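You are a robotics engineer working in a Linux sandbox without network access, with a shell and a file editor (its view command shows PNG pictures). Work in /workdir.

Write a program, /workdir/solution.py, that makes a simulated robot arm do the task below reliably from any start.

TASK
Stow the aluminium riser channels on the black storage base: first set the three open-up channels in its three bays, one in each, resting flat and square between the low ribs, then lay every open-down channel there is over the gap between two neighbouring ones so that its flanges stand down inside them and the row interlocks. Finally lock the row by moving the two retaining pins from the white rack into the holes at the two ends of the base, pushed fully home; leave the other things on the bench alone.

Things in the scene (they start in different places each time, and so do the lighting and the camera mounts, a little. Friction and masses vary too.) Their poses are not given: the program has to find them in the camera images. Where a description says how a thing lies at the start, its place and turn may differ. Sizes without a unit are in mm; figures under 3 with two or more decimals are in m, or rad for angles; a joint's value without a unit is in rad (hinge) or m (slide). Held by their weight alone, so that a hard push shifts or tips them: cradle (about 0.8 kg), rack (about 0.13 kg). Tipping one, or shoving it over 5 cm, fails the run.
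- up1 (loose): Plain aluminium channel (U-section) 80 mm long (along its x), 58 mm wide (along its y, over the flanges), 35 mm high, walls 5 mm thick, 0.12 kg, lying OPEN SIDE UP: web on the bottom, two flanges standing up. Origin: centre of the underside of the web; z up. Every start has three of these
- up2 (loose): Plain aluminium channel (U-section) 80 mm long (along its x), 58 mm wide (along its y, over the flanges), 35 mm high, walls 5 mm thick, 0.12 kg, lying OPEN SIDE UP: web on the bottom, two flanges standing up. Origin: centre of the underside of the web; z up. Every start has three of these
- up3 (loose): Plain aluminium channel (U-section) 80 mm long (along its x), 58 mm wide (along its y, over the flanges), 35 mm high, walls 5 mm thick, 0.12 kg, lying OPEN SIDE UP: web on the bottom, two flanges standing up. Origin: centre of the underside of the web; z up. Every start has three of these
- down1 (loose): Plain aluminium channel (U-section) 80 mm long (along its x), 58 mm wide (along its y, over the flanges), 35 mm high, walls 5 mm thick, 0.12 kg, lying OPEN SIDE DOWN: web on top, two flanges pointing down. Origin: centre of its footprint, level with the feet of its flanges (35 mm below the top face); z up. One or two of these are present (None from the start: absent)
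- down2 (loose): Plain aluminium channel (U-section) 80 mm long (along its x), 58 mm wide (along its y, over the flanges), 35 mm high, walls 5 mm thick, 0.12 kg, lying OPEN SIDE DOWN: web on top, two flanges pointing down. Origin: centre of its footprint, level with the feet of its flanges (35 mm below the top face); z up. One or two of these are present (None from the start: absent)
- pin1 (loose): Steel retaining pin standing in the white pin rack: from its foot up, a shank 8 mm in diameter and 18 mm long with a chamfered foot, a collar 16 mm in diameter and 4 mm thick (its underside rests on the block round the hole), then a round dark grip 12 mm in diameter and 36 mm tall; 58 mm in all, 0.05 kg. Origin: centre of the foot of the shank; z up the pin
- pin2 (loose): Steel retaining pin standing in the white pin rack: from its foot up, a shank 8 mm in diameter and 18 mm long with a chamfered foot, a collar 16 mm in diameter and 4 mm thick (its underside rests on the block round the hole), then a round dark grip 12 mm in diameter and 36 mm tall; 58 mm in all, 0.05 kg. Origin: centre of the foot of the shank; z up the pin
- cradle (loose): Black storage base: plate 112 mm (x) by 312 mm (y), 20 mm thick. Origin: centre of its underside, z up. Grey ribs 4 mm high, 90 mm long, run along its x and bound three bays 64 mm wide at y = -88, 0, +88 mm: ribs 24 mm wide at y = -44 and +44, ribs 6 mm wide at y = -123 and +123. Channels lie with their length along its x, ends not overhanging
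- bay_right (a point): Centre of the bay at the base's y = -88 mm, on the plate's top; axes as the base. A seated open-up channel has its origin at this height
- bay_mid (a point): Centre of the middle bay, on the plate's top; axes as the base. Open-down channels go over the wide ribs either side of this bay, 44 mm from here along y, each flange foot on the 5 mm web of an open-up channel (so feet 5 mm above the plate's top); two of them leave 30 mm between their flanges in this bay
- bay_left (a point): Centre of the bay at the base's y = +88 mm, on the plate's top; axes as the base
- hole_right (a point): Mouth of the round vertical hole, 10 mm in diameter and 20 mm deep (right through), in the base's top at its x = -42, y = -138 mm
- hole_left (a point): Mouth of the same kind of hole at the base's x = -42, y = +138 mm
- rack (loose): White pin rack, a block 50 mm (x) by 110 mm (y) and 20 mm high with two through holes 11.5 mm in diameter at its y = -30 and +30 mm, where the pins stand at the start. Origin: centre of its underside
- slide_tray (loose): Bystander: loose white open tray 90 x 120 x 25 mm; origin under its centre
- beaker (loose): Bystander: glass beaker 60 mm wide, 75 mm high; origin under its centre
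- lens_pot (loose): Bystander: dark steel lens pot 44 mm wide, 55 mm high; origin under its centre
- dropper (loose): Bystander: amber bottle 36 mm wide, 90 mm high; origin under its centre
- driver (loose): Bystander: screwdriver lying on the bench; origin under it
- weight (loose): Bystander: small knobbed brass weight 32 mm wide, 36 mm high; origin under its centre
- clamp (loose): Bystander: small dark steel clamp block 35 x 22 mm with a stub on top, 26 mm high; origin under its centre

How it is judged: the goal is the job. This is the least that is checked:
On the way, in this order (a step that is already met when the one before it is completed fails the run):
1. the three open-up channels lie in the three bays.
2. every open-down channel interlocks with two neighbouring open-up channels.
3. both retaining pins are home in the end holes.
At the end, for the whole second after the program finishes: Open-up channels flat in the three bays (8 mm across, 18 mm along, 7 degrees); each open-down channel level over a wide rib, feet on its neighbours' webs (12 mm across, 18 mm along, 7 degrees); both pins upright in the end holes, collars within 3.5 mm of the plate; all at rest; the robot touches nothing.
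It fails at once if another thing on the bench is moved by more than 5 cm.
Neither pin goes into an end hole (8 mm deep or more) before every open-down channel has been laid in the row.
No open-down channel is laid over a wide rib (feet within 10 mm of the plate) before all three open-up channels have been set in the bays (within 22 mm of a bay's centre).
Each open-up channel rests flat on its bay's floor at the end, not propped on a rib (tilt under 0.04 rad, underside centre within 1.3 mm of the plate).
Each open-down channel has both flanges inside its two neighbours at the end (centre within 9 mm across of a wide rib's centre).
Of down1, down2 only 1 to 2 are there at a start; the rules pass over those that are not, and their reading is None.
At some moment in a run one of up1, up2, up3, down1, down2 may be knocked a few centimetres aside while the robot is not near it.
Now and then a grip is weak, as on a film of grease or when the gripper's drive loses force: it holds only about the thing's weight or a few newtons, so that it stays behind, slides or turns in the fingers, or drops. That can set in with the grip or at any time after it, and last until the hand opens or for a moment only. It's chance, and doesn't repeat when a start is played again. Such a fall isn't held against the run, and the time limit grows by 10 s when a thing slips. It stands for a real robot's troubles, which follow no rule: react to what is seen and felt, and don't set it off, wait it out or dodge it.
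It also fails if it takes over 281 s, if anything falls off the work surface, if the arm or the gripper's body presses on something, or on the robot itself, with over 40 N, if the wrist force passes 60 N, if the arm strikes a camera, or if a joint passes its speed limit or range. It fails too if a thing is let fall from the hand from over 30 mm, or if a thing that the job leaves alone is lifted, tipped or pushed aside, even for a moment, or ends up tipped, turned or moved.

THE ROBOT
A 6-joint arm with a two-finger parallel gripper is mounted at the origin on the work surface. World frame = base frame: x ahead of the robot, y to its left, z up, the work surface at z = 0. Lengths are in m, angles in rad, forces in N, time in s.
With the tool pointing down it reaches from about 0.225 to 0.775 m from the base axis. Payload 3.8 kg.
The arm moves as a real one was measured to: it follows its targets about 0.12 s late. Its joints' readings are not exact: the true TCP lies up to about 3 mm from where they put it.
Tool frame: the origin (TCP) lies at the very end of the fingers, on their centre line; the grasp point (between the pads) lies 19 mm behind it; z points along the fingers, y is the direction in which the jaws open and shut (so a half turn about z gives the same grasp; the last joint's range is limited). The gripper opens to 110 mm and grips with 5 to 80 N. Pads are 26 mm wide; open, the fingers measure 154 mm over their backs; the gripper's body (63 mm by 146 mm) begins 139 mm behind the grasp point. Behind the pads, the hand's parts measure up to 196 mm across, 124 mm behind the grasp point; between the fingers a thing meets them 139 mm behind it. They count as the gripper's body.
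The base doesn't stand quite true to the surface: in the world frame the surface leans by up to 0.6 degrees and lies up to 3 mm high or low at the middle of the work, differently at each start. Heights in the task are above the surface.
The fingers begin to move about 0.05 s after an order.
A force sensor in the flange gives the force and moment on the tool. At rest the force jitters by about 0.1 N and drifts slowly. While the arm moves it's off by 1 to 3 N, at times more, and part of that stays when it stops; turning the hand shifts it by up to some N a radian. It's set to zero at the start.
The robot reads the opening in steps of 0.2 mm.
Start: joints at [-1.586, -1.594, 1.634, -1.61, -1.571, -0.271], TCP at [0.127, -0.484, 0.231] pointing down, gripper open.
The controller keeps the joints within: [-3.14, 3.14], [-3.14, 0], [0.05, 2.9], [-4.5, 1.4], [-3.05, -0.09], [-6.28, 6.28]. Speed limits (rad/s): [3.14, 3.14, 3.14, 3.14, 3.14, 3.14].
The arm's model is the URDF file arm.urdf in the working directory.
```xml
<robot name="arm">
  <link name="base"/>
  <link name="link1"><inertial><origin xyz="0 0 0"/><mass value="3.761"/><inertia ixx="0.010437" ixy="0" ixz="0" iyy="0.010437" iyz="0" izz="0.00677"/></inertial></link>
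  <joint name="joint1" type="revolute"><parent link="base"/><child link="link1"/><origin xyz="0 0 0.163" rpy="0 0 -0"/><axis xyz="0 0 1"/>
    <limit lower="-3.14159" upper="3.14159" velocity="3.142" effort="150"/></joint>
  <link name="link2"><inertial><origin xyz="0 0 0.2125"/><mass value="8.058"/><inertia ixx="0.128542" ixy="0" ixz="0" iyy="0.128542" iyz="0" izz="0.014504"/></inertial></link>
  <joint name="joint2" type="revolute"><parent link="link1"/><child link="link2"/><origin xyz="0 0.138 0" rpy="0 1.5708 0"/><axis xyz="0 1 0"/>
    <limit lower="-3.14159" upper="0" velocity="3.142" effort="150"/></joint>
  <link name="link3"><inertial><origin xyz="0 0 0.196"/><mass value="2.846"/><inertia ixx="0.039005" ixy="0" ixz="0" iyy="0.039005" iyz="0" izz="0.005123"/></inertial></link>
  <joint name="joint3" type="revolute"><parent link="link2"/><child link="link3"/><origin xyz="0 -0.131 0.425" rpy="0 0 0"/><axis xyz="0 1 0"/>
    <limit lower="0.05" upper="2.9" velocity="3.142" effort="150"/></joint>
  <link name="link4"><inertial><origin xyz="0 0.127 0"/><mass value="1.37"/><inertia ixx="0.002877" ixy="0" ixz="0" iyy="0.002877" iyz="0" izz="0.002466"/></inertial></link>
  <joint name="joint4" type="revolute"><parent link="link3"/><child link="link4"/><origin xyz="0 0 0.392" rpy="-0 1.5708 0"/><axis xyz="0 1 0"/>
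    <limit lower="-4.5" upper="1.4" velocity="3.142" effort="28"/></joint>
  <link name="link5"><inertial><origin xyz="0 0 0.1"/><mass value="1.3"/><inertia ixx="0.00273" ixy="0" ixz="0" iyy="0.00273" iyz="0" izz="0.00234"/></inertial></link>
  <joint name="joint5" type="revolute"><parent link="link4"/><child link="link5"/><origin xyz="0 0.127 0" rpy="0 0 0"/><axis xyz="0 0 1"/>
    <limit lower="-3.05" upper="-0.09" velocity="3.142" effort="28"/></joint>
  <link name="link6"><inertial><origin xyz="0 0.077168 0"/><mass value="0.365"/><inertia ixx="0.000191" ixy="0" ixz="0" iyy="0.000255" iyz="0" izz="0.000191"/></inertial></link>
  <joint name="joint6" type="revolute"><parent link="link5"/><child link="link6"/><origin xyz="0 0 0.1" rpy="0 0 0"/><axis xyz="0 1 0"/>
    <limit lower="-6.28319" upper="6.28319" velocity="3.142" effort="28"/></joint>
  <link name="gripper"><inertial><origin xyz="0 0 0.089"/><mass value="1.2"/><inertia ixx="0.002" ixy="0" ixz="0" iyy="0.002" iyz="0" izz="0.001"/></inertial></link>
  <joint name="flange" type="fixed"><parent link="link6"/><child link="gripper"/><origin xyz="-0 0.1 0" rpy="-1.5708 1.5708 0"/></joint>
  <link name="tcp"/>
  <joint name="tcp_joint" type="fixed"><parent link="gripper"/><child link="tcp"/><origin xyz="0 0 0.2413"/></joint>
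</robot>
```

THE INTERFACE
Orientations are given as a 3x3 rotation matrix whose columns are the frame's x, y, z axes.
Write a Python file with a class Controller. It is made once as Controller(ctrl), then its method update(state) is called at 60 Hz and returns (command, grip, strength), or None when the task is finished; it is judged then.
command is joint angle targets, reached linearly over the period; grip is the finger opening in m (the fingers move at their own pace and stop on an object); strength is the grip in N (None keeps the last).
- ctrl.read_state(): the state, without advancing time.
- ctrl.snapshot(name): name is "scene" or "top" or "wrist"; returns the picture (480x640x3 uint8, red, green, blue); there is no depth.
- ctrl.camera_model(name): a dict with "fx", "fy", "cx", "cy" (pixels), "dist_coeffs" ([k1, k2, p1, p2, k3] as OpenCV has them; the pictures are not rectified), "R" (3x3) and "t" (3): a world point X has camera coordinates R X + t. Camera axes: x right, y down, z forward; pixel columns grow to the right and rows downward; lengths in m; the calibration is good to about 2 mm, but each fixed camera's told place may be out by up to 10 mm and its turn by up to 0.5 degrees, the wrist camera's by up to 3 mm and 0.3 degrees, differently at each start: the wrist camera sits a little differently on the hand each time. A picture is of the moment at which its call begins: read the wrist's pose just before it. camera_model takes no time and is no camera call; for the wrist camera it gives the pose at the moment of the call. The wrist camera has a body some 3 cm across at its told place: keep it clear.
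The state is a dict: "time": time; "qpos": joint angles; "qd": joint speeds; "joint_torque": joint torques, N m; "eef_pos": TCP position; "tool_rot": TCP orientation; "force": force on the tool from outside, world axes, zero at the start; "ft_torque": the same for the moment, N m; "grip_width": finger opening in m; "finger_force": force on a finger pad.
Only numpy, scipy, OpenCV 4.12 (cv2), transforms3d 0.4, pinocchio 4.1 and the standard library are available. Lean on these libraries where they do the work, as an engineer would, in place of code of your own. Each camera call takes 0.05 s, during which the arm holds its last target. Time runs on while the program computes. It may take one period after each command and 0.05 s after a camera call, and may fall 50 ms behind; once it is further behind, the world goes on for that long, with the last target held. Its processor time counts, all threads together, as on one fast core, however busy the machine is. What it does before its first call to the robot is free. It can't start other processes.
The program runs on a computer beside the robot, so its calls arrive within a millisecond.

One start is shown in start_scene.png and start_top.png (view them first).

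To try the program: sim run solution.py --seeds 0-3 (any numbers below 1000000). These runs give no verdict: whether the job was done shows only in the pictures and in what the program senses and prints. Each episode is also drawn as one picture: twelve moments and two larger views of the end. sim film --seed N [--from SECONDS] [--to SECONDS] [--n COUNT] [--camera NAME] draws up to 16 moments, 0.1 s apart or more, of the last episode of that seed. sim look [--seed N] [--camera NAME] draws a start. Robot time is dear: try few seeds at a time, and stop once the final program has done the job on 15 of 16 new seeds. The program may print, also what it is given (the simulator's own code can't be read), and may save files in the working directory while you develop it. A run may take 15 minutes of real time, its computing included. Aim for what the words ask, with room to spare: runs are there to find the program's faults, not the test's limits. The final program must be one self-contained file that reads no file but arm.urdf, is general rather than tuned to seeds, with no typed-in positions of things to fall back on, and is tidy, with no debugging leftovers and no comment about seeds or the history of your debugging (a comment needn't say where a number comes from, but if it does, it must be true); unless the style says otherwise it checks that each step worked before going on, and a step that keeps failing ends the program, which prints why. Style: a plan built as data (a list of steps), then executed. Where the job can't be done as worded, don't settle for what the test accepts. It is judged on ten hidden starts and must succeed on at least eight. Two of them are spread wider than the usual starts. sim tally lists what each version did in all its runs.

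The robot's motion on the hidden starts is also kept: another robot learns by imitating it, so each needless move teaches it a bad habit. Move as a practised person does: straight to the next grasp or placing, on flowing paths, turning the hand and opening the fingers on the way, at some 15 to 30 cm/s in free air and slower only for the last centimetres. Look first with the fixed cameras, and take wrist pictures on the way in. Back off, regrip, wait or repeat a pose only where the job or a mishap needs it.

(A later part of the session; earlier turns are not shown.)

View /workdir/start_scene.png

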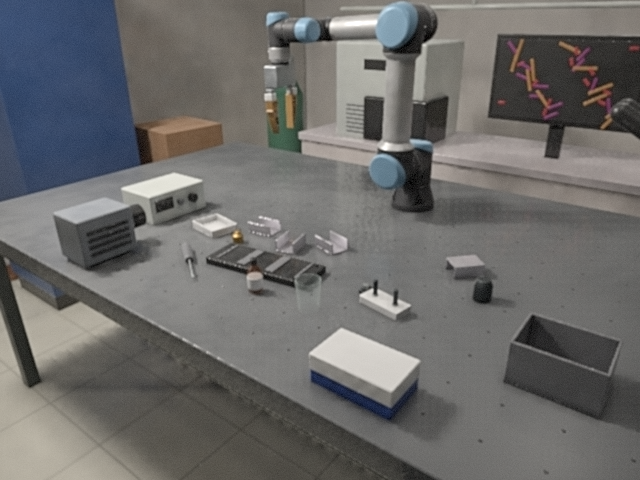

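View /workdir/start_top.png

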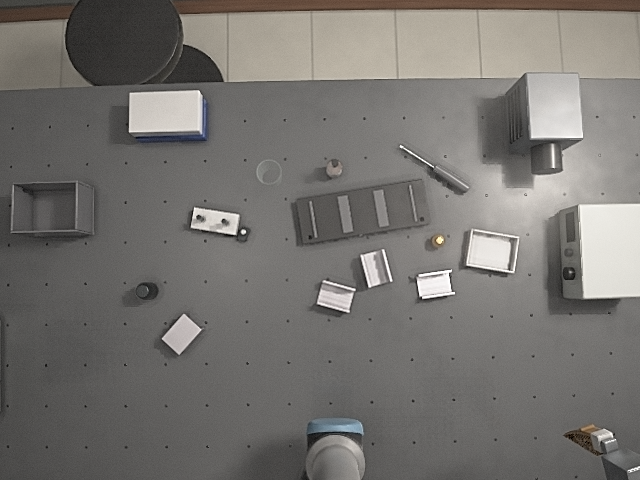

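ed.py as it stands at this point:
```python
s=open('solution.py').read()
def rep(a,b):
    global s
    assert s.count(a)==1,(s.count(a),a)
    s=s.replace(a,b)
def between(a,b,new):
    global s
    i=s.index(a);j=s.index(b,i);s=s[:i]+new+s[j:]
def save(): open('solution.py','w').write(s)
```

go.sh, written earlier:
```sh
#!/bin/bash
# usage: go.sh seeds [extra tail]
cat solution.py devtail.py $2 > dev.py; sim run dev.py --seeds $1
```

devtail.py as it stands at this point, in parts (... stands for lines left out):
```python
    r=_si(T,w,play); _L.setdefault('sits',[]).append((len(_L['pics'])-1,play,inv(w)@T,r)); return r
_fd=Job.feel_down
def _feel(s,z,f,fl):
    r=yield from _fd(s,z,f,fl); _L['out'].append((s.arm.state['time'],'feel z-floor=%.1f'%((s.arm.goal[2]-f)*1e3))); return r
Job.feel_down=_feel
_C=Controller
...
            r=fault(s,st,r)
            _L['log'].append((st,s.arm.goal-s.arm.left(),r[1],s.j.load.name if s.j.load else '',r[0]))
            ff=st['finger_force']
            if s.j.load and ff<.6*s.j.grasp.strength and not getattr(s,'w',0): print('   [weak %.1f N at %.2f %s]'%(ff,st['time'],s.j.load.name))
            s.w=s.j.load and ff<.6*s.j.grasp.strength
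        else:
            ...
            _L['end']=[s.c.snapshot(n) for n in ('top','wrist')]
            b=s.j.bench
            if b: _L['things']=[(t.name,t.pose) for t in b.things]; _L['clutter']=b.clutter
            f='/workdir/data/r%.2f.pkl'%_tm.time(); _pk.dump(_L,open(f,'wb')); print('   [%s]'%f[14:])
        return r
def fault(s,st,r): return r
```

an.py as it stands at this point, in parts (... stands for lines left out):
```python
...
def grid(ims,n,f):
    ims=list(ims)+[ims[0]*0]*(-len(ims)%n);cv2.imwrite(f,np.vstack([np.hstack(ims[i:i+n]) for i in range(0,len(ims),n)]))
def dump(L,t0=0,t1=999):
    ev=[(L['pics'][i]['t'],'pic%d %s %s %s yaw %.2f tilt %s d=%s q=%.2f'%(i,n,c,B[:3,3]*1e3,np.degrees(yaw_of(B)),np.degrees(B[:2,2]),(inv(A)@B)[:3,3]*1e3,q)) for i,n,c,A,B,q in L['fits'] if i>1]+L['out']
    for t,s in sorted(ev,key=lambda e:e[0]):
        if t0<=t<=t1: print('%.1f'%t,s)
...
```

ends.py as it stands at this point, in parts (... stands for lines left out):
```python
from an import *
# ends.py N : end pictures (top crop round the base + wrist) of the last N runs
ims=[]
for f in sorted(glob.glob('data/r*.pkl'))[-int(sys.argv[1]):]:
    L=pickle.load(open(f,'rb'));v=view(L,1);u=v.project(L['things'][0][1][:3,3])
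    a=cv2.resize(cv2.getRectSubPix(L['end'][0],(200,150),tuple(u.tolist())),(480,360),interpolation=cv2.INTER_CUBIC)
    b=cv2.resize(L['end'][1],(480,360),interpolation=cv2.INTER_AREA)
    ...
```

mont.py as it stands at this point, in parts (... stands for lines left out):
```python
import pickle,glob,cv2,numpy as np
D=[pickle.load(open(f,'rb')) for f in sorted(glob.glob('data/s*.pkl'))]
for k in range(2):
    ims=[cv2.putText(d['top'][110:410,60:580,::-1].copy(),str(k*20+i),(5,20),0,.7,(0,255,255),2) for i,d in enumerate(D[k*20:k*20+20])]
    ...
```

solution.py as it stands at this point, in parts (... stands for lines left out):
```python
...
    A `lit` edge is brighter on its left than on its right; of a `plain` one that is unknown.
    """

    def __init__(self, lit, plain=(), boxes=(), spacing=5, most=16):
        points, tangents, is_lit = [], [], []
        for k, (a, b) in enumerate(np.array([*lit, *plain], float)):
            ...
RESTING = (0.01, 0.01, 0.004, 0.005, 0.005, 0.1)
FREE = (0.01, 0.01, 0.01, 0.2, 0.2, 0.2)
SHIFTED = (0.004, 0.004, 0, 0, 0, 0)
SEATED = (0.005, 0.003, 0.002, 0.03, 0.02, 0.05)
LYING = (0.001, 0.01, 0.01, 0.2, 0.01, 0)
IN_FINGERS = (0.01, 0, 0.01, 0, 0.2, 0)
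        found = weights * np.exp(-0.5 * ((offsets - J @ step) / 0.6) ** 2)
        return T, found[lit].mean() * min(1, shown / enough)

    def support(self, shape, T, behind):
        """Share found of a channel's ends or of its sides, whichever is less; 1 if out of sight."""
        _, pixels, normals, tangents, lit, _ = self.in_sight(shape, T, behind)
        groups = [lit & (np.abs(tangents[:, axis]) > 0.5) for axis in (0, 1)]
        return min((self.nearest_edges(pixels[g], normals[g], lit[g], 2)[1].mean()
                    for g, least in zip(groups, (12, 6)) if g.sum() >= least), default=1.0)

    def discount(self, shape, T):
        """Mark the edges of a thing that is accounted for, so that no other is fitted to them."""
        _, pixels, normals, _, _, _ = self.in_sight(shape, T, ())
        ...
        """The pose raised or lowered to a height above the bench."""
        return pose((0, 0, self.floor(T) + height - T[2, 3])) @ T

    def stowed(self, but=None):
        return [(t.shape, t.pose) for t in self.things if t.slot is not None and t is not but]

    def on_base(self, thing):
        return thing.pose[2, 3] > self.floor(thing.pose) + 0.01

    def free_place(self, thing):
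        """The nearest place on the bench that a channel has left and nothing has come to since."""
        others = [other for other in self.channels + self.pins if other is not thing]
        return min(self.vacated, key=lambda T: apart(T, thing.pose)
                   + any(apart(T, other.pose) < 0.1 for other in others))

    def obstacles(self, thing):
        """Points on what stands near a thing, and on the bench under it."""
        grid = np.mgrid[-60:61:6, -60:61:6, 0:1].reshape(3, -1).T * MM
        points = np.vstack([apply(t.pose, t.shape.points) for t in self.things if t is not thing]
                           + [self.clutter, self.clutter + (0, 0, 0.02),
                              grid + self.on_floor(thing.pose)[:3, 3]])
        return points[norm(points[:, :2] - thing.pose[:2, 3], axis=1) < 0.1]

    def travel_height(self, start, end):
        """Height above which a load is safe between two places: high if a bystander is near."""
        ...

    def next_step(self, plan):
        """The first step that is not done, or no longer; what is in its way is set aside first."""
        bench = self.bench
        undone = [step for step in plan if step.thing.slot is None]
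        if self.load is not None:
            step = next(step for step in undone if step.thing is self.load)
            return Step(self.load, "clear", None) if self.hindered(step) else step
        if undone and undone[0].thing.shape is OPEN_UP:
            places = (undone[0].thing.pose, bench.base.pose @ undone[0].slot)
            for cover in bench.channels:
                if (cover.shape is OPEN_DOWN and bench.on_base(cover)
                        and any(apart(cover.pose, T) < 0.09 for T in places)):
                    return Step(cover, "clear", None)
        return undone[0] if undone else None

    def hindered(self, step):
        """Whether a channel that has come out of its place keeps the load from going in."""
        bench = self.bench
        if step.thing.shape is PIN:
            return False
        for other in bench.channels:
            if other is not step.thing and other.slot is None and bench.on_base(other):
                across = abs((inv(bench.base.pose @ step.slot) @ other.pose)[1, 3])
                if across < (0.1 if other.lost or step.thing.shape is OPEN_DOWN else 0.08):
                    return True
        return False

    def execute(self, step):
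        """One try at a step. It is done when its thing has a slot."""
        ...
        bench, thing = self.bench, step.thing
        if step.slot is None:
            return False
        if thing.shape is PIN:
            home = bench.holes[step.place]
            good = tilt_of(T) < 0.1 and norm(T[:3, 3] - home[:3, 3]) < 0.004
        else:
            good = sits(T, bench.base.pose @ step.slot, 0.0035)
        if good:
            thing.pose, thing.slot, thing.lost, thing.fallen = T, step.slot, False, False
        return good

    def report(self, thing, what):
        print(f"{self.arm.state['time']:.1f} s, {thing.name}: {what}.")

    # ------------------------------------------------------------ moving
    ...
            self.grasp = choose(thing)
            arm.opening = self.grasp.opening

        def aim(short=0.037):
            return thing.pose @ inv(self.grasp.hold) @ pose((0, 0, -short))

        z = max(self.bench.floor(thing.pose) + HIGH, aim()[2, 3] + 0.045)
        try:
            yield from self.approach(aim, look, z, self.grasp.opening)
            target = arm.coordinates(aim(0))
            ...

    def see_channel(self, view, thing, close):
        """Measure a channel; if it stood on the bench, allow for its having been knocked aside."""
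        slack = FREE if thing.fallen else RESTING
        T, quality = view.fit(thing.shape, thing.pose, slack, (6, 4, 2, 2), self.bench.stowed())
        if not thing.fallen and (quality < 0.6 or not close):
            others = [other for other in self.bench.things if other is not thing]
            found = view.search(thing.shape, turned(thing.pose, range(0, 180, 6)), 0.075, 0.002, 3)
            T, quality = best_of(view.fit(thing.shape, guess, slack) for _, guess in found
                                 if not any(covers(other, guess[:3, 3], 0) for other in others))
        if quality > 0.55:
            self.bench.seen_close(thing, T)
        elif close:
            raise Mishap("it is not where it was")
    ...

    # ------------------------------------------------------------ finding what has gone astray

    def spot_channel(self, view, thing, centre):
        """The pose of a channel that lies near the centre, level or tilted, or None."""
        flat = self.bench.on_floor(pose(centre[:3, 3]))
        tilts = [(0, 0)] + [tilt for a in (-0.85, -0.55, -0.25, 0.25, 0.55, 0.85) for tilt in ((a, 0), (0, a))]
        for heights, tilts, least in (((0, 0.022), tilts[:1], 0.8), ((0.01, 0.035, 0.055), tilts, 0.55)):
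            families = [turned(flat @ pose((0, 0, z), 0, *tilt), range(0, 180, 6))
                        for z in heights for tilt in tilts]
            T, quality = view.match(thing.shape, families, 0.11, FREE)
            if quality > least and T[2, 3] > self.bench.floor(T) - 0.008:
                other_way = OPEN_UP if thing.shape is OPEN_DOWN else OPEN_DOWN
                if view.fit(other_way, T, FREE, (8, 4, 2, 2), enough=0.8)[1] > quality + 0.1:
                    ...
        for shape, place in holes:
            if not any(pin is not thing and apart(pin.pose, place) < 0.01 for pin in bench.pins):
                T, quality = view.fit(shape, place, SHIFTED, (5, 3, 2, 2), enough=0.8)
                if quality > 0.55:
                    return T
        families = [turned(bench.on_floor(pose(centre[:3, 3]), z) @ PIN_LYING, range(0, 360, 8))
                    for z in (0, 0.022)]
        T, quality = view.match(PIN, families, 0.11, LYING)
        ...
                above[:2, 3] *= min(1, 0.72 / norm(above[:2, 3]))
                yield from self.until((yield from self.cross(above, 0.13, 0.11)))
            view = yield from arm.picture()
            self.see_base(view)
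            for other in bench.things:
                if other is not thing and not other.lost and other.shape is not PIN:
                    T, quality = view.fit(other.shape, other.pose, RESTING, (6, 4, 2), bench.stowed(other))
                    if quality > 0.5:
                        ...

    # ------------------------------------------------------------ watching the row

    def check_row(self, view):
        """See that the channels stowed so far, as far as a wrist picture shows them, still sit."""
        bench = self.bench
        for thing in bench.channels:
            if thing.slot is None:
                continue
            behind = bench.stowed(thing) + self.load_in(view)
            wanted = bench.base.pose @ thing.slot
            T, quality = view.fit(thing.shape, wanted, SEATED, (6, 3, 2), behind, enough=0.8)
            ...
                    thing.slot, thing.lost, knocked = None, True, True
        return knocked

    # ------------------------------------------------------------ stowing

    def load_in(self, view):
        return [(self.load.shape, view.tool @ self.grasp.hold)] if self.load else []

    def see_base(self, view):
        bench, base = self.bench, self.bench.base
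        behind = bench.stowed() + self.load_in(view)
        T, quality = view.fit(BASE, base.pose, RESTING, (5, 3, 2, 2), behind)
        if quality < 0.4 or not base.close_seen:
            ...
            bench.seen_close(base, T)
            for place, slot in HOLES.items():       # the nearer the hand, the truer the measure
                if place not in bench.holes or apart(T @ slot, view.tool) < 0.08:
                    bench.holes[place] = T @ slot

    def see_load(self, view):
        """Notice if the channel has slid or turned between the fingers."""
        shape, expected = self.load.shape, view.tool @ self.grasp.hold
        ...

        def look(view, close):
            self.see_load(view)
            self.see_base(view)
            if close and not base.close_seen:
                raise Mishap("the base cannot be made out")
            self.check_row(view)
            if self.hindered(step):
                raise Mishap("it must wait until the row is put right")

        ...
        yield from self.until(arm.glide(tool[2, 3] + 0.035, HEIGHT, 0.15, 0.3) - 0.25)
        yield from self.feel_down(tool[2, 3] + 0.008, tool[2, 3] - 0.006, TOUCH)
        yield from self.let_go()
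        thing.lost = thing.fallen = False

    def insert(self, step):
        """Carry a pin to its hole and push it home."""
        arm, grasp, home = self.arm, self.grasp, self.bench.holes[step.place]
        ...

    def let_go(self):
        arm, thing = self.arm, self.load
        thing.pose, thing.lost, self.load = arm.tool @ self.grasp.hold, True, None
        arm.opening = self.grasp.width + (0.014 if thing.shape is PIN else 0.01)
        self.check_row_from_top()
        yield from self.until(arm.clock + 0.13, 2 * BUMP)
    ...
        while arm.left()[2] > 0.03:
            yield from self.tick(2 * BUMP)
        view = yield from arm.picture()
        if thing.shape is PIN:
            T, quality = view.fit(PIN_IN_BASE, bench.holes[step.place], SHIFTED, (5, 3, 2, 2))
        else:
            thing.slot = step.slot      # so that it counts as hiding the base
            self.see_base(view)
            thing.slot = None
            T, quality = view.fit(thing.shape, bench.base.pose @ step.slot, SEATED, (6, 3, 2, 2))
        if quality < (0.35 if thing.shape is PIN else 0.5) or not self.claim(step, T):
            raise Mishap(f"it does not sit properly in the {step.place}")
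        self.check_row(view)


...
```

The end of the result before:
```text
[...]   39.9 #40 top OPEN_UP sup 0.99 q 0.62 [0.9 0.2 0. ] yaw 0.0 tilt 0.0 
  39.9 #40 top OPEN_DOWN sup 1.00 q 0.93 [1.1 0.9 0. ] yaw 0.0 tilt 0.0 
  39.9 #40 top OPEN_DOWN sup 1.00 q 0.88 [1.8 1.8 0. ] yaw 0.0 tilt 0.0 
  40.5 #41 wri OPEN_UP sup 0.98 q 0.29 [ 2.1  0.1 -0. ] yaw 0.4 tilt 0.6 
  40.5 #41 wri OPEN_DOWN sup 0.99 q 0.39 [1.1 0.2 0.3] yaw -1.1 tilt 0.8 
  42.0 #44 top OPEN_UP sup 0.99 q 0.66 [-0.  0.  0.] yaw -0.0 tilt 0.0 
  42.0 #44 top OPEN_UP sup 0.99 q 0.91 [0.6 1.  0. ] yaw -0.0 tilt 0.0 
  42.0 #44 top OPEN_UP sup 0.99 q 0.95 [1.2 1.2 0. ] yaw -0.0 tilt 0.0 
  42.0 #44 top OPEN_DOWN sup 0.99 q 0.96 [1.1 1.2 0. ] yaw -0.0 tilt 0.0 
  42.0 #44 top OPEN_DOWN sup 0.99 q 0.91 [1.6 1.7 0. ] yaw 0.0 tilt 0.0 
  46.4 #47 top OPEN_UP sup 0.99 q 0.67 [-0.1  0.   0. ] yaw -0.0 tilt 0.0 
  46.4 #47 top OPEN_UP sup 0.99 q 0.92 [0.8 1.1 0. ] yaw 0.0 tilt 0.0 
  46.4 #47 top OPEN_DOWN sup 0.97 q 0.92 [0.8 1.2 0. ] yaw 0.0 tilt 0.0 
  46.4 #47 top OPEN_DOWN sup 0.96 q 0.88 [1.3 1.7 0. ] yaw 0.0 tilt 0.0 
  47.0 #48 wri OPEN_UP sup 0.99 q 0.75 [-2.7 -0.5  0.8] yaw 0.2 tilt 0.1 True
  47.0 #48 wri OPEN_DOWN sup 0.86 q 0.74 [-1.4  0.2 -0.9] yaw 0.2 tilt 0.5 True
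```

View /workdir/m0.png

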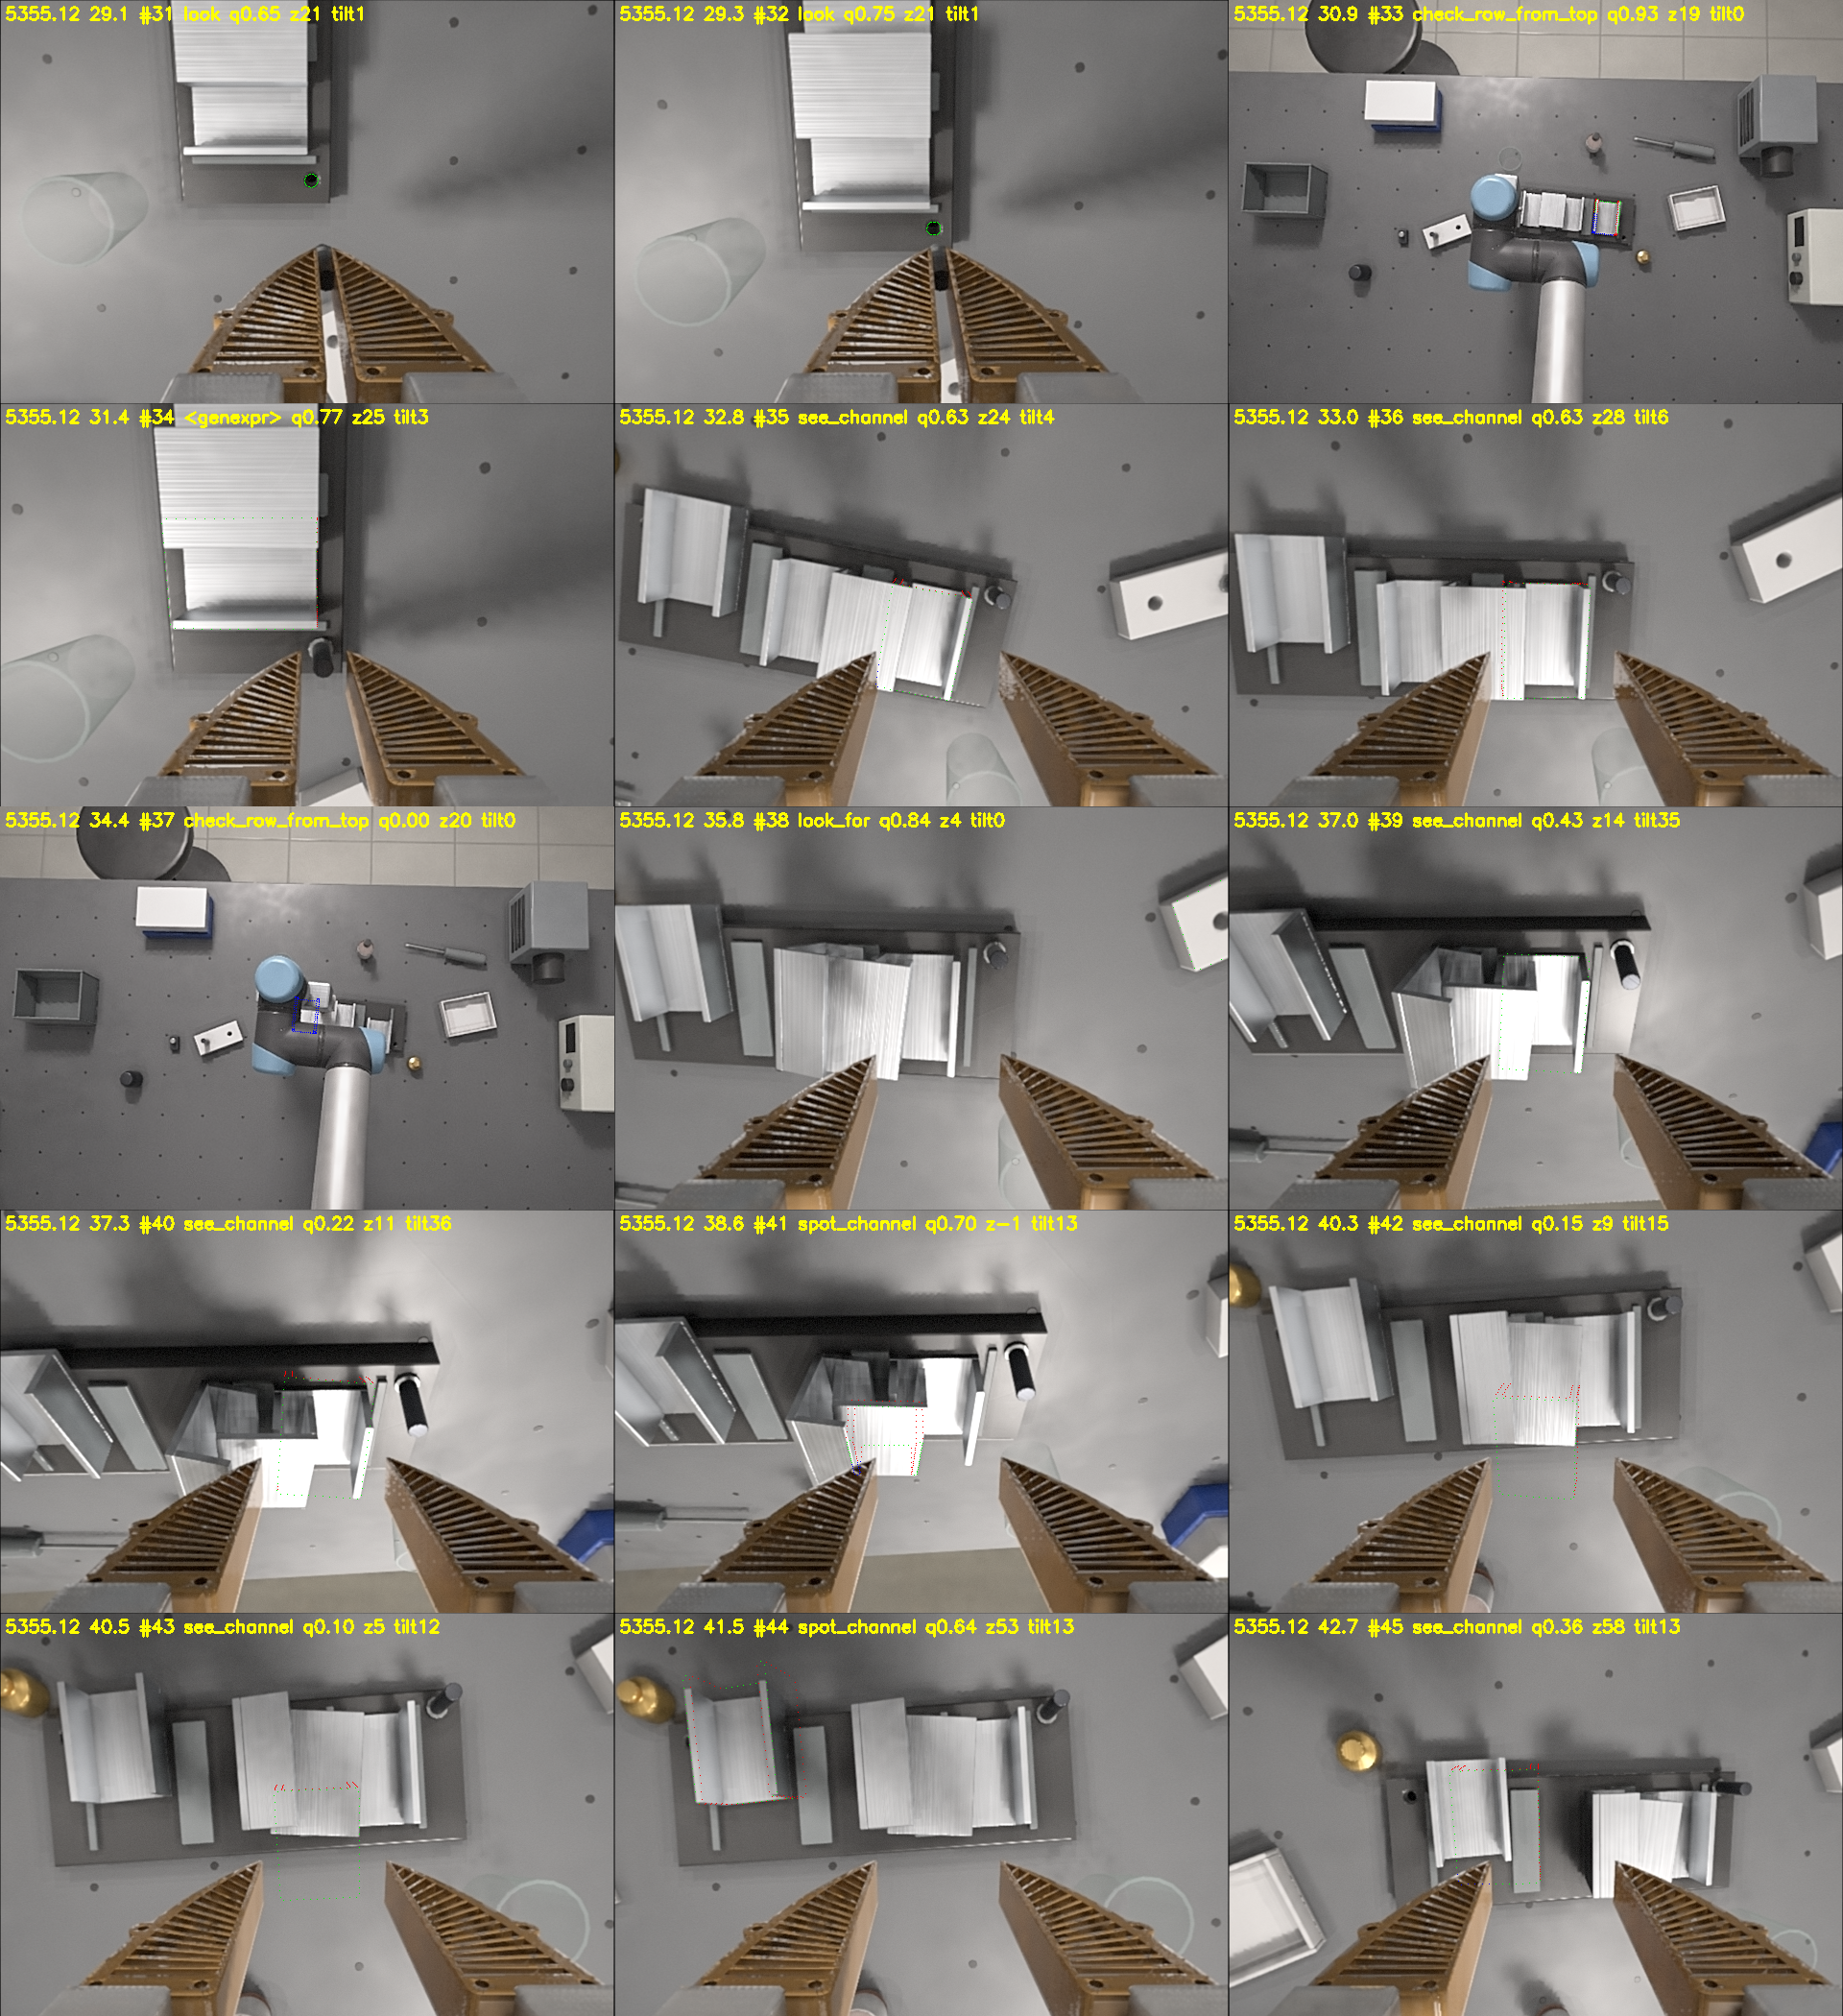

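```bash
cd /workdir; rm data/r1799225420* data/r1799225465* data/r1799225820*; sim film --seed 11 --from 22 --to 72 --n 16 --camera top; sim film --seed 14 --from 30 --to 70 --n 12 --camera top;  sim film --seed 10 --from 12 --to 44 --n 12 --camera top
```

```text
picture: /workdir/pics/part_0_11.png
picture: /workdir/pics/part_1_14.png
picture: /workdir/pics/part_2_10.png
```

View /workdir/pics/part_0_11.png

View /workdir/pics/part_1_14.png

View /workdir/pics/part_2_10.png

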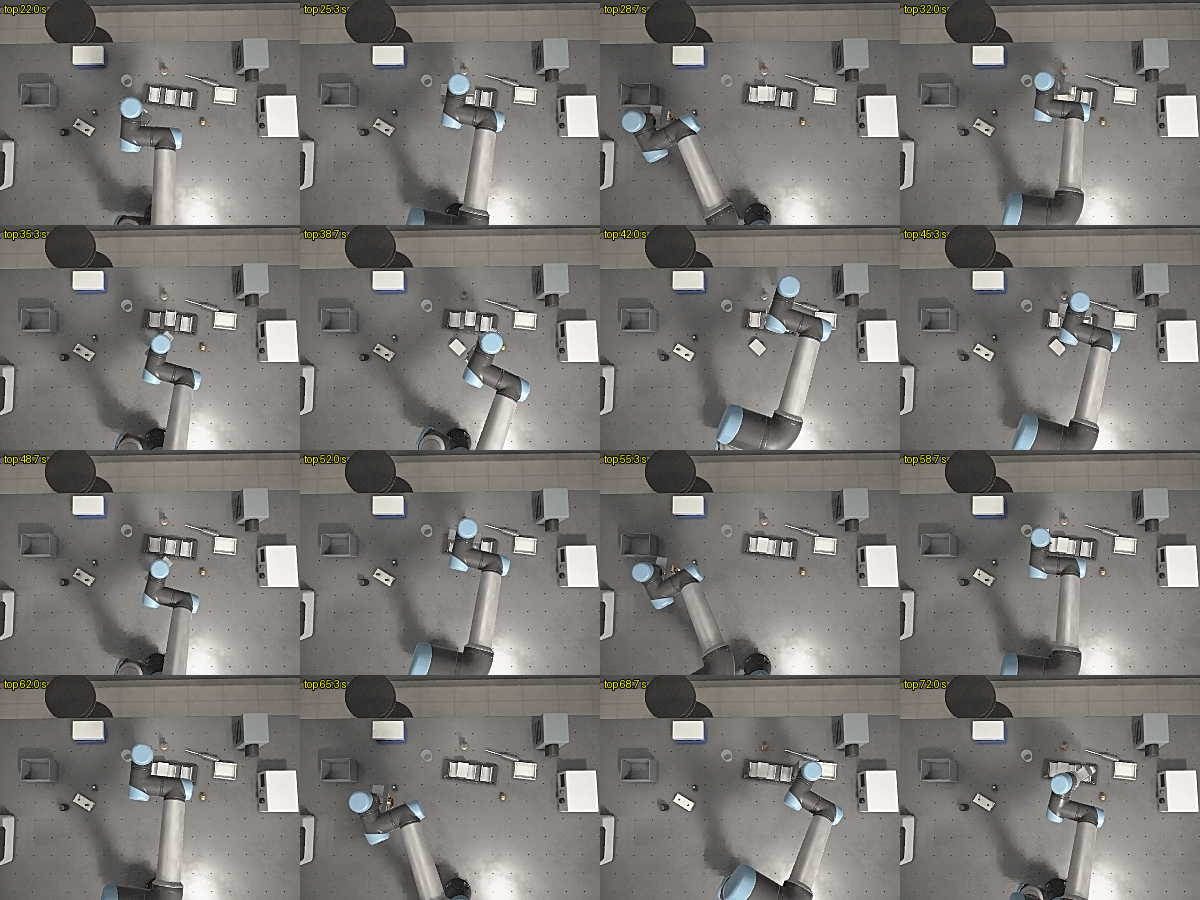

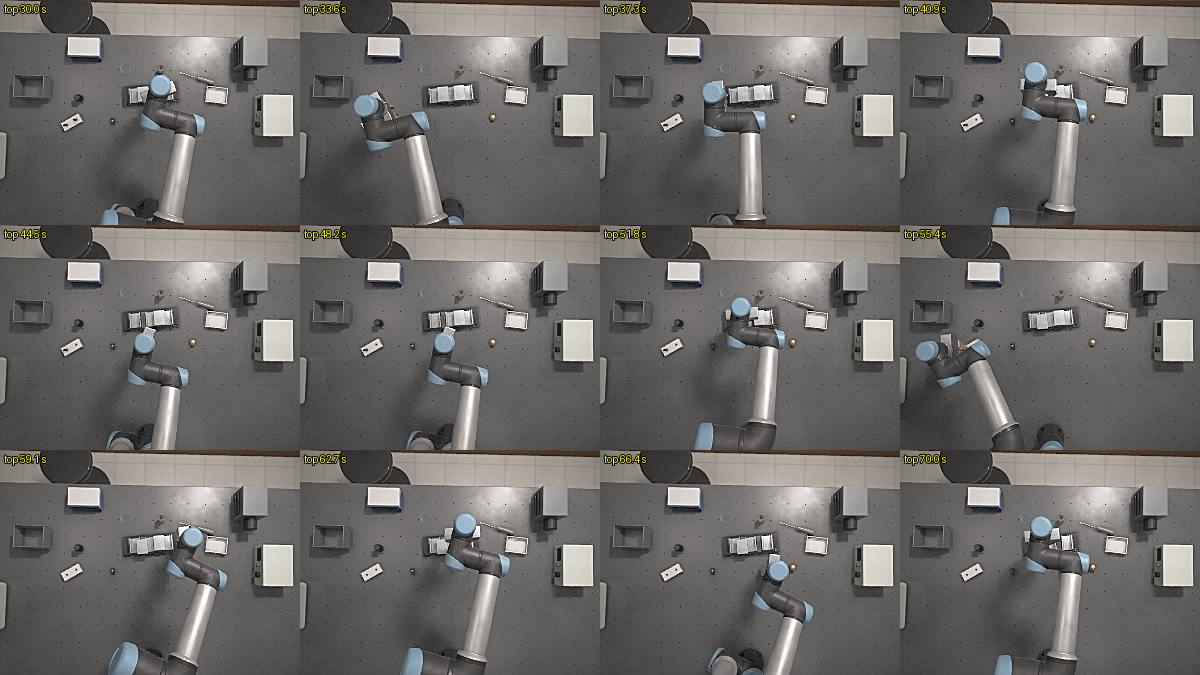

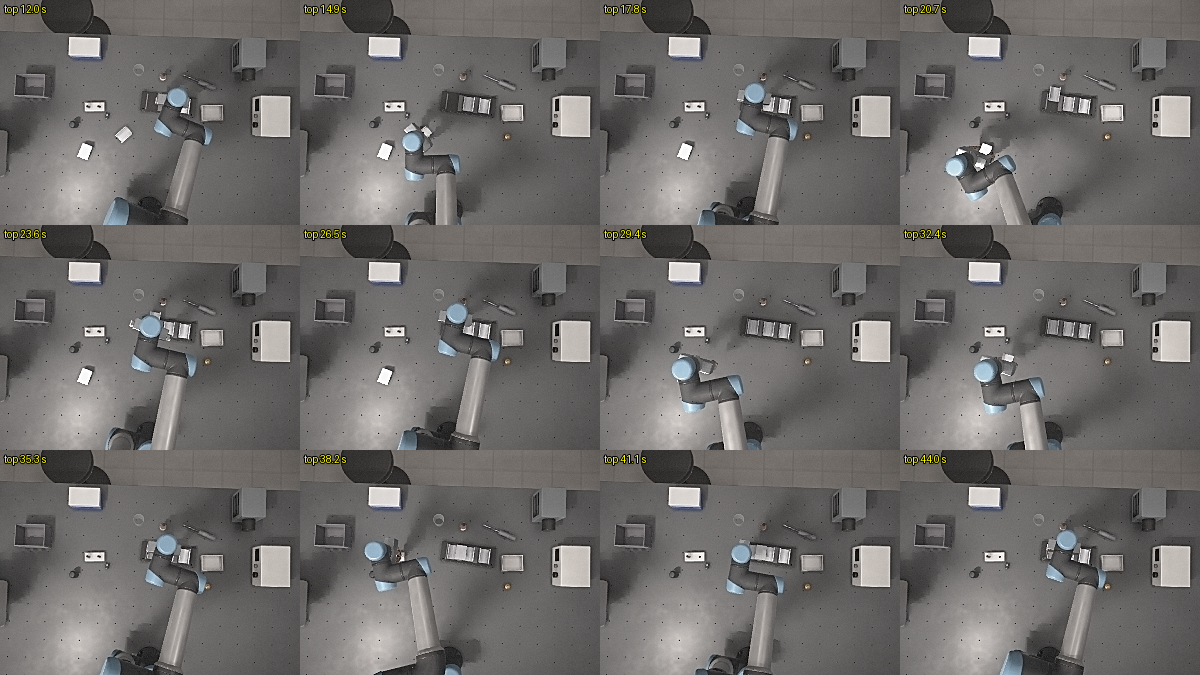

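```bash
cd /workdir; python3 - <<'E'
from ed import *
rep("boxes=(), spacing=5, most=16)","boxes=(), spacing=3.5, most=16)")
rep("RIBS = (",'''# In the row, an open-down channel's sides hardly stand out from the webs below them.
INTERLOCKED = Shape(both_ends([((40, -29, 35), (40, 29, 35))]), both_ends([((40, 29, 35), (-40, 29, 35))]))
RIBS = (''')
between("    def support(","    def discount(",'''    def support(self, shape, T, behind):
        """Share found of a channel's either end or of its sides, whichever is least; 1 if unseen."""
        _, pixels, normals, tangents, lit, _ = self.in_sight(shape, T, behind)
        groups = [lit & g for g in (tangents[:, 1] > 0.5, tangents[:, 1] < -0.5, abs(tangents[:, 0]) > 0.5)]
        return min((self.nearest_edges(pixels[g], normals[g], lit[g], 2)[1].mean()
                    for g, least in zip(groups, (5, 5, 12)) if g.sum() >= least), default=1.0)

''')
between("    def stowed(self","    def free_place(",'''    def on_base(self, thing):
        return thing.pose[2, 3] > self.floor(thing.pose) + 0.01

    def row(self, but=None):
        """(shape, pose) of what is on the base."""
        return [(t.shape, t.pose) for t in self.channels + self.pins
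                if t is not but and (t.slot is not None or self.on_base(t))]

    def looks(self, thing):
        """The shape and the slack with which a channel is fitted where it now lies."""
        if thing.shape is OPEN_DOWN and tilt_of(thing.pose) < 0.1:
            _, y, z = apply(inv(self.base.pose), thing.pose[:3, 3])
            if any(abs(y - gap[1, 3]) < 0.008 and abs(z - gap[2, 3]) < 0.006 for gap in GAPS.values()):
                return INTERLOCKED, SEATED
        return thing.shape, FREE if thing.fallen else RESTING

''')
S=__import__('ed')
S.s=S.s.replace("bench.stowed","bench.row")
rep("SEATED = (0.005, 0.003, 0.002, 0.03, 0.02, 0.05)","SEATED = (0.005, 0.002, 0.002, 0.03, 0.02, 0.05)")
rep('''        slack = FREE if thing.fallen else RESTING
        T, quality = view.fit(thing.shape, thing.pose, slack, (6, 4, 2, 2), self.bench.row())
''','''        shape, slack = self.bench.looks(thing)
        T, quality = view.fit(shape, thing.pose, slack, (8, 4, 2, 2), self.bench.row(thing))
''')
rep('''        if quality > 0.55:
            self.bench.seen_close(thing, T)''','''        if quality > (0.65 if thing.fallen else 0.55):
            self.bench.seen_close(thing, T)''')
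rep('''        def aim(short=0.037):
            return thing.pose @ inv(self.grasp.hold) @ pose((0, 0, -short))

        z = max(self.bench.floor(thing.pose) + HIGH, aim()[2, 3] + 0.045)
''','''        def aim(short=0.05 if thing.fallen else 0.037):
            return thing.pose @ inv(self.grasp.hold) @ pose((0, 0, -short))

        z = max(self.bench.floor(thing.pose) + HIGH, aim()[2, 3] + 0.04)
''')
between("        tilts = [(0, 0)] + [tilt for a","            families = [turned(flat",'''        tilts = [(0, 0)] + [tilt for a in (-0.6, -0.3, 0.3, 0.6) for tilt in ((a, 0), (0, a))]
        for heights, tilts, least in (((0, 0.022), tilts[:1], 0.8), ((0.01, 0.035, 0.055), tilts, 0.68)):
''')
rep('''        flat = self.bench.on_floor(pose(centre[:3, 3]))
''','''        bench = self.bench
        if thing.shape is OPEN_DOWN:
            gaps = [bench.base.pose @ gap for gap in GAPS.values()
                    if not any(other.slot is gap for other in bench.channels)]
            T, quality = best_of(view.fit(INTERLOCKED, gap @ pose((slid, 0, 0)), SEATED, (6, 3, 2), enough=0.7)
                                 for gap in gaps for slid in np.arange(-0.048, 0.05, 0.006))
            if quality > 0.7:
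                return T
        self.discount_others(view, thing)
        flat = bench.on_floor(pose(centre[:3, 3]))
''')
rep("T[2, 3] > self.bench.floor(T) - 0.008","T[2, 3] > bench.floor(T) - 0.008")
rep("        families = [turned(bench.on_floor(pose(centre","        self.discount_others(view, thing)\n        families = [turned(bench.on_floor(pose(centre")
between("            for other in bench.things:\n                if other is not thing and not other.lost","            T = spot(","")
rep("    def spot_channel(",'''    def discount_others(self, view, thing):
        for other in self.bench.fixtures + self.bench.channels:
            if other is not thing and not other.lost:
                T, quality = view.fit(other.shape, other.pose, RESTING, (6, 4, 2), self.bench.row(other))
                if quality > 0.5:
                    view.discount(other.shape, T)

    def spot_channel(''')
between("    def check_row(self","    # ------------------------------------------------------------ stowing",'''    def check_row(self, view, base, closely=False):
        """See that the stowed channels still sit, as far as the picture shows them.

        `base` is the base's pose for this picture; `closely` says that it was measured in it.
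        Returns whether one has come out of its place.
        """
        bench, shift, any_out = self.bench, base @ inv(self.bench.base.pose), False
        for thing in reversed(bench.channels):      # the upper ones first: they hide the others
            if thing.slot is None or any(other.lost and other.shape is OPEN_DOWN
                                         and apart(other.pose, thing.pose) < 0.07 for other in bench.channels):
                continue
            shape, wanted = bench.looks(thing)[0], base @ thing.slot
            behind = [(other, shift @ T) for other, T in bench.row(thing)] + self.load_in(view)
            pixel = norm(view.eye - wanted[:3, 3]) / view.K[0, 0]
            T, quality = view.fit(shape, wanted, SEATED if closely else SHIFTED,
                                  (round(0.007 / pixel), 3, 2), behind, enough=0.8)
            askew = closely and shape is OPEN_UP and quality > 0.75 and not sits(T, wanted, 0.004)
            if askew or view.support(shape, T, behind) < 0.35:
                self.report(thing, "it has come out of its place")
                thing.slot, thing.fallen, thing.lost, any_out = None, True, True, True
                if closely and shape is OPEN_UP:
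                    T, quality = view.match(shape, [turned(wanted, range(-42, 43, 6))], 0.05, FREE)
                    if quality > 0.8 and apart(T, wanted) < 0.06:
                        thing.pose, thing.lost = T, False
        return any_out

    def check_row_from_top(self):
        bench = self.bench
        return (any(thing.slot is not None for thing in bench.channels)
                and self.check_row(self.arm.from_top(), bench.to_top @ bench.base.pose))

''')
rep("        return [(self.load.shape, view.tool @ self.grasp.hold)] if self.load else []","        return [(self.load.shape, self.arm.tool @ self.grasp.hold)] if self.load else []")
S.s=S.s.replace("self.load_in(view)","self.in_hand()").replace("def load_in(self, view)","def in_hand(self)")
rep('''    def see_base(self, view):
''','''    def see_base(self, view):
        """Measure the base; returns whether it was seen well."""
''')
rep('''                    bench.holes[place] = T @ slot
''','''                    bench.holes[place] = T @ slot
        return quality > 0.5
''')
rep('''            self.see_base(view)
            if close and''','''            well_seen = self.see_base(view)
            if close and''')
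rep("            self.check_row(view)\n            if self.hindered","            self.check_row(view, base.pose, well_seen)\n            if self.hindered")
between("        if thing.shape is PIN:\n            T, quality = view.fit(PIN_IN_BASE, bench.holes","\n\nclass Controller",'''        if thing.shape is PIN:
            well_seen = False
            T, quality = view.fit(PIN_IN_BASE, bench.holes[step.place], SHIFTED, (5, 3, 2, 2))
        else:
            well_seen = self.see_base(view)
            T, quality = view.fit(bench.looks(thing)[0], bench.base.pose @ step.slot, SEATED, (6, 3, 2, 2))
        if quality < (0.35 if thing.shape is PIN else 0.5) or not self.claim(step, T):
            thing.lost = True
            raise Mishap(f"it does not sit properly in the {step.place}")
        self.check_row(view, bench.base.pose, well_seen)
''')
rep("        thing.pose, thing.lost, self.load = arm.tool @ self.grasp.hold, True, None\n","        thing.pose, thing.fallen, self.load = arm.tool @ self.grasp.hold, True, None\n")
rep("        thing.lost = thing.fallen = False\n\n    def insert","        thing.fallen = False\n\n    def insert")
save()
E
cat > devtail.py <<'E'

# ======== development wrapper
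import pickle as _pk, time as _tm, sys as _sys, traceback as _tb, os as _os
_dir='/workdir/data/r%.2f'%_tm.time(); _os.makedirs(_dir); _F=open(_dir+'/log','wb'); print('   [%s]'%_dir[-7:])
def _put(k,v): _pk.dump((k,v),_F); _F.flush()
_names={id(v):k for k,v in list(globals().items()) if isinstance(v,Shape)}
_now=[0.];_n=[0];_V=[]
_vi=View.__init__
def _init(s,im,m):
    _vi(s,im,m); s.id=_n[0]; _n[0]+=1; np.save(_dir+'/%d.npy'%s.id,im); s.rec=dict(m=m,t=_now[0]); _V.append(s)
View.__init__=_init
def _flush():
    while _V:
        v=_V.pop(0); _put('pics',dict(v.rec,T=v.T,tool=v.tool,clear=np.packbits(v.clear>0)))
_vf=View.fit
def _fit(s,shape,T,*a,**k):
    r=_vf(s,shape,T,*a,**k); _put('fits',(s.id,_names.get(id(shape)),_sys._getframe(1).f_code.co_qualname.replace('Job.','').replace('.<locals>',''),T,r[0],r[1])); return r
View.fit=_fit
_vs=View.support
def _sup(s,shape,T,b):
    r=_vs(s,shape,T,b); _put('sup',(s.id,_names.get(id(shape)),s.tool is None,T,r)); return r
View.support=_sup
_si=sits
def sits(T,w,play):
    r=_si(T,w,play); _put('sits',(_n[0]-1,play,inv(w)@T,r)); return r
_fd=Job.feel_down
def _feel(s,z,f,fl):
    yield from _fd(s,z,f,fl); _put('out',(_now[0],'feel z-floor=%.1f'%((s.arm.goal[2]-f)*1e3)))
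Job.feel_down=_feel
_ex=Job.execute
def _exe(s,step):
    _put('out',(_now[0],'STEP %s -> %s'%(step.thing.name,step.place))); yield from _ex(s,step)
Job.execute=_exe
_C=Controller
class Controller(_C):
    def __init__(s,c):
        _C.__init__(s,c); s.j=s.job.gi_frame.f_locals['self']; s.c=c
    def update(s,st):
        _now[0]=st['time']
        try: r=_C.update(s,st)
        except Exception: print(_tb.format_exc()); r=None
        _flush()
        if r is not None:
            r=fault(s,st,r)
            _put('log',(st,s.arm.goal-s.arm.left(),r[1],s.j.load.name if s.j.load else '',r[0]))
            ff=st['finger_force']
            if s.j.load and ff<.6*s.j.grasp.strength and not getattr(s,'w',0): print('   [weak %.1f N at %.2f %s]'%(ff,st['time'],s.j.load.name))
            s.w=s.j.load and ff<.6*s.j.grasp.strength
        else:
            _put('end',[s.c.snapshot(n) for n in ('top','wrist')])
            if s.j.bench: _put('things',[(t.name,t.pose) for t in s.j.bench.things])
        return r
def fault(s,st,r): return r
E
python3 - <<'E'
s=open('/workdir/an.py').read()
i=s.index('def load');j=s.index('def over')
s=s[:i]+'''import collections
def runs(n): return [d[-7:] for d in sorted(glob.glob('data/r*/'.rstrip('/')))if not d.endswith('pkl')][-n:]
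def load(f):
    d=[x for x in glob.glob('data/r*%s'%f)][0];L=collections.defaultdict(list);L['dir']=d
    with open(d+'/log','rb') as h:
        while True:
            try: k,v=pickle.load(h)
            except Exception: break
            L[k].append(v)
    return L
def view(L,i):
    p=L['pics'][i];v=View(np.load(L['dir']+'/%d.npy'%i),p['m']);v.T=p['T'];v.tool=p['tool'];v.clear=np.unpackbits(p['clear']).reshape(480,640).astype(np.float32);return v
'''+s[j:]
s=s.replace("in L['fits'] if i>1]","in L['fits'] if 1<i<len(L['pics'])]")
open('/workdir/an.py','w').write(s)
s=open('/workdir/ends.py').read()
s=s.replace("sorted(glob.glob('data/r*.pkl'))[-int(sys.argv[1]):]","runs(int(sys.argv[1]))").replace("L=pickle.load(open(f,'rb'));","L=load(f)\n    if not L['end']: continue\n    L['end']=L['end'][0];L['things']=L['things'][0];").replace("f[12:-4]","f")
open('/workdir/ends.py','w').write(s)
E
rm data/r*.pkl; cat > t8.py <<'E'
from solution import *
import solution as S, pickle,glob
lo=[];hi=[];gap=[]
for k,f in enumerate(sorted(glob.glob('data/s*.pkl'))):
    d=pickle.load(open(f,'rb'));v=View(d['top'],d['top_m']);b=Bench(v)
    c=sorted(b.sweep(v,OPEN_UP,6,6)+b.sweep(v,OPEN_DOWN,6,6),key=lambda f:-f[0]);seen=[];R=[]
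    for sc,T in c:
        if len(R)>=len(b.channels)+3: break
        if any(apart(T,U)<.05 for U in seen) or any(covers(t,T[:3,3],.015) for t in b.fixtures): continue
        seen.append(T);u,a=v.fit(OPEN_UP,T,LEVEL,(3,2,2));w,bb=v.fit(OPEN_DOWN,T,LEVEL,(3,2,2));R.append((sc+max(a,bb),v.roughness(w)+.3*(a-bb)))
    n=len(b.channels);lo.append(min(r[0] for r in R[:n]));hi.append(max(r[0] for r in R[n:]));u=sorted(r[1] for r in R[:n]);gap.append((u[-4],u[-3]))
    print(n,end=' ')
print('\ntrue min',np.sort(lo)[:4],'false max',np.sort(hi)[-4:],'down max',max(g[0] for g in gap),'up min',min(g[1] for g in gap))
E
python3 t8.py; time ./go.sh 7,10,11,14
```

```text
4 5 4 5 4 5 4 4 4 4 4 4 5 4 5 4 5 4 4 4 5 4 4 5 4 4 4 4 4 4 4 5 4 4 4 5 5 5 5 5 
true min [1.47614047 1.47979015 1.51490381 1.57631545] false max [1.17684202 1.19001897 1.22197097 1.24031784] down max 0.016223302136677442 up min 0.08343669141843646
seed 7: ran (50.55 s, 0.9 s of it while the program computed)
  peaks (forces smoothed over 0.04 s; joint_speed as a share of its limit): {'wrist_N': 16.39, 'joint_speed': 0.49}
  printed:
       [6263.82]
    32.7 s, open-up channel 3: it has come out of its place.
    32.7 s, pin 2: it must wait until the row is put right.
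    The row is stowed and locked.
seed 10: ran (64.92 s, 1.3 s of it while the program computed)
  peaks (forces smoothed over 0.04 s; joint_speed as a share of its limit): {'wrist_N': 19.62, 'joint_speed': 0.4}
  printed:
       [6263.89]
    20.0 s, open-up channel 2: it has come out of its place.
    20.0 s, open-down channel 1: it must wait until the row is put right.
       [weak 8.8 N at 38.18 pin 1]
    41.9 s, open-up channel 3: it has come out of its place.
    The row is stowed and locked.
seed 11: ran (98.86 s, 3.23 s of it while the program computed)
  peaks (forces smoothed over 0.04 s; joint_speed as a share of its limit): {'wrist_N': 17.39, 'joint_speed': 0.48}
  printed:
       [6263.76]
    27.5 s, open-down channel 1: it has come out of its place.
    27.5 s, pin 2: it must wait until the row is put right.
    33.8 s, open-down channel 1: it has come out of its place.
    33.8 s, pin 2: it must wait until the row is put right.
    40.8 s, open-up channel 2: it has come out of its place.
    40.8 s, open-down channel 1: it must wait until the row is put right.
    70.7 s, pin 1: it is not where it was.
    78.5 s, open-up channel 2: it has come out of its place.
    The row is stowed and locked.
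seed 14: ran (50.41 s, 0.74 s of it while the program computed)
  peaks (forces smoothed over 0.04 s; joint_speed as a share of its limit): {'wrist_N': 17.3, 'joint_speed': 0.52}
  printed:
       [6263.88]
    9.7 s, open-up channel 1: the grip feels weak.
       [weak 8.8 N at 9.71 open-up channel 1]
    The row is stowed and locked.
seed 7 drawn, picture: /workdir/pics/film_67_7.png
seed 10 drawn, picture: /workdir/pics/film_67_10.png
seed 11 drawn, picture: /workdir/pics/film_67_11.png
seed 14 drawn, picture: /workdir/pics/film_67_14.png
4 run

real	5m40.840s
user	0m0.054s
sys	0m0.016s
```

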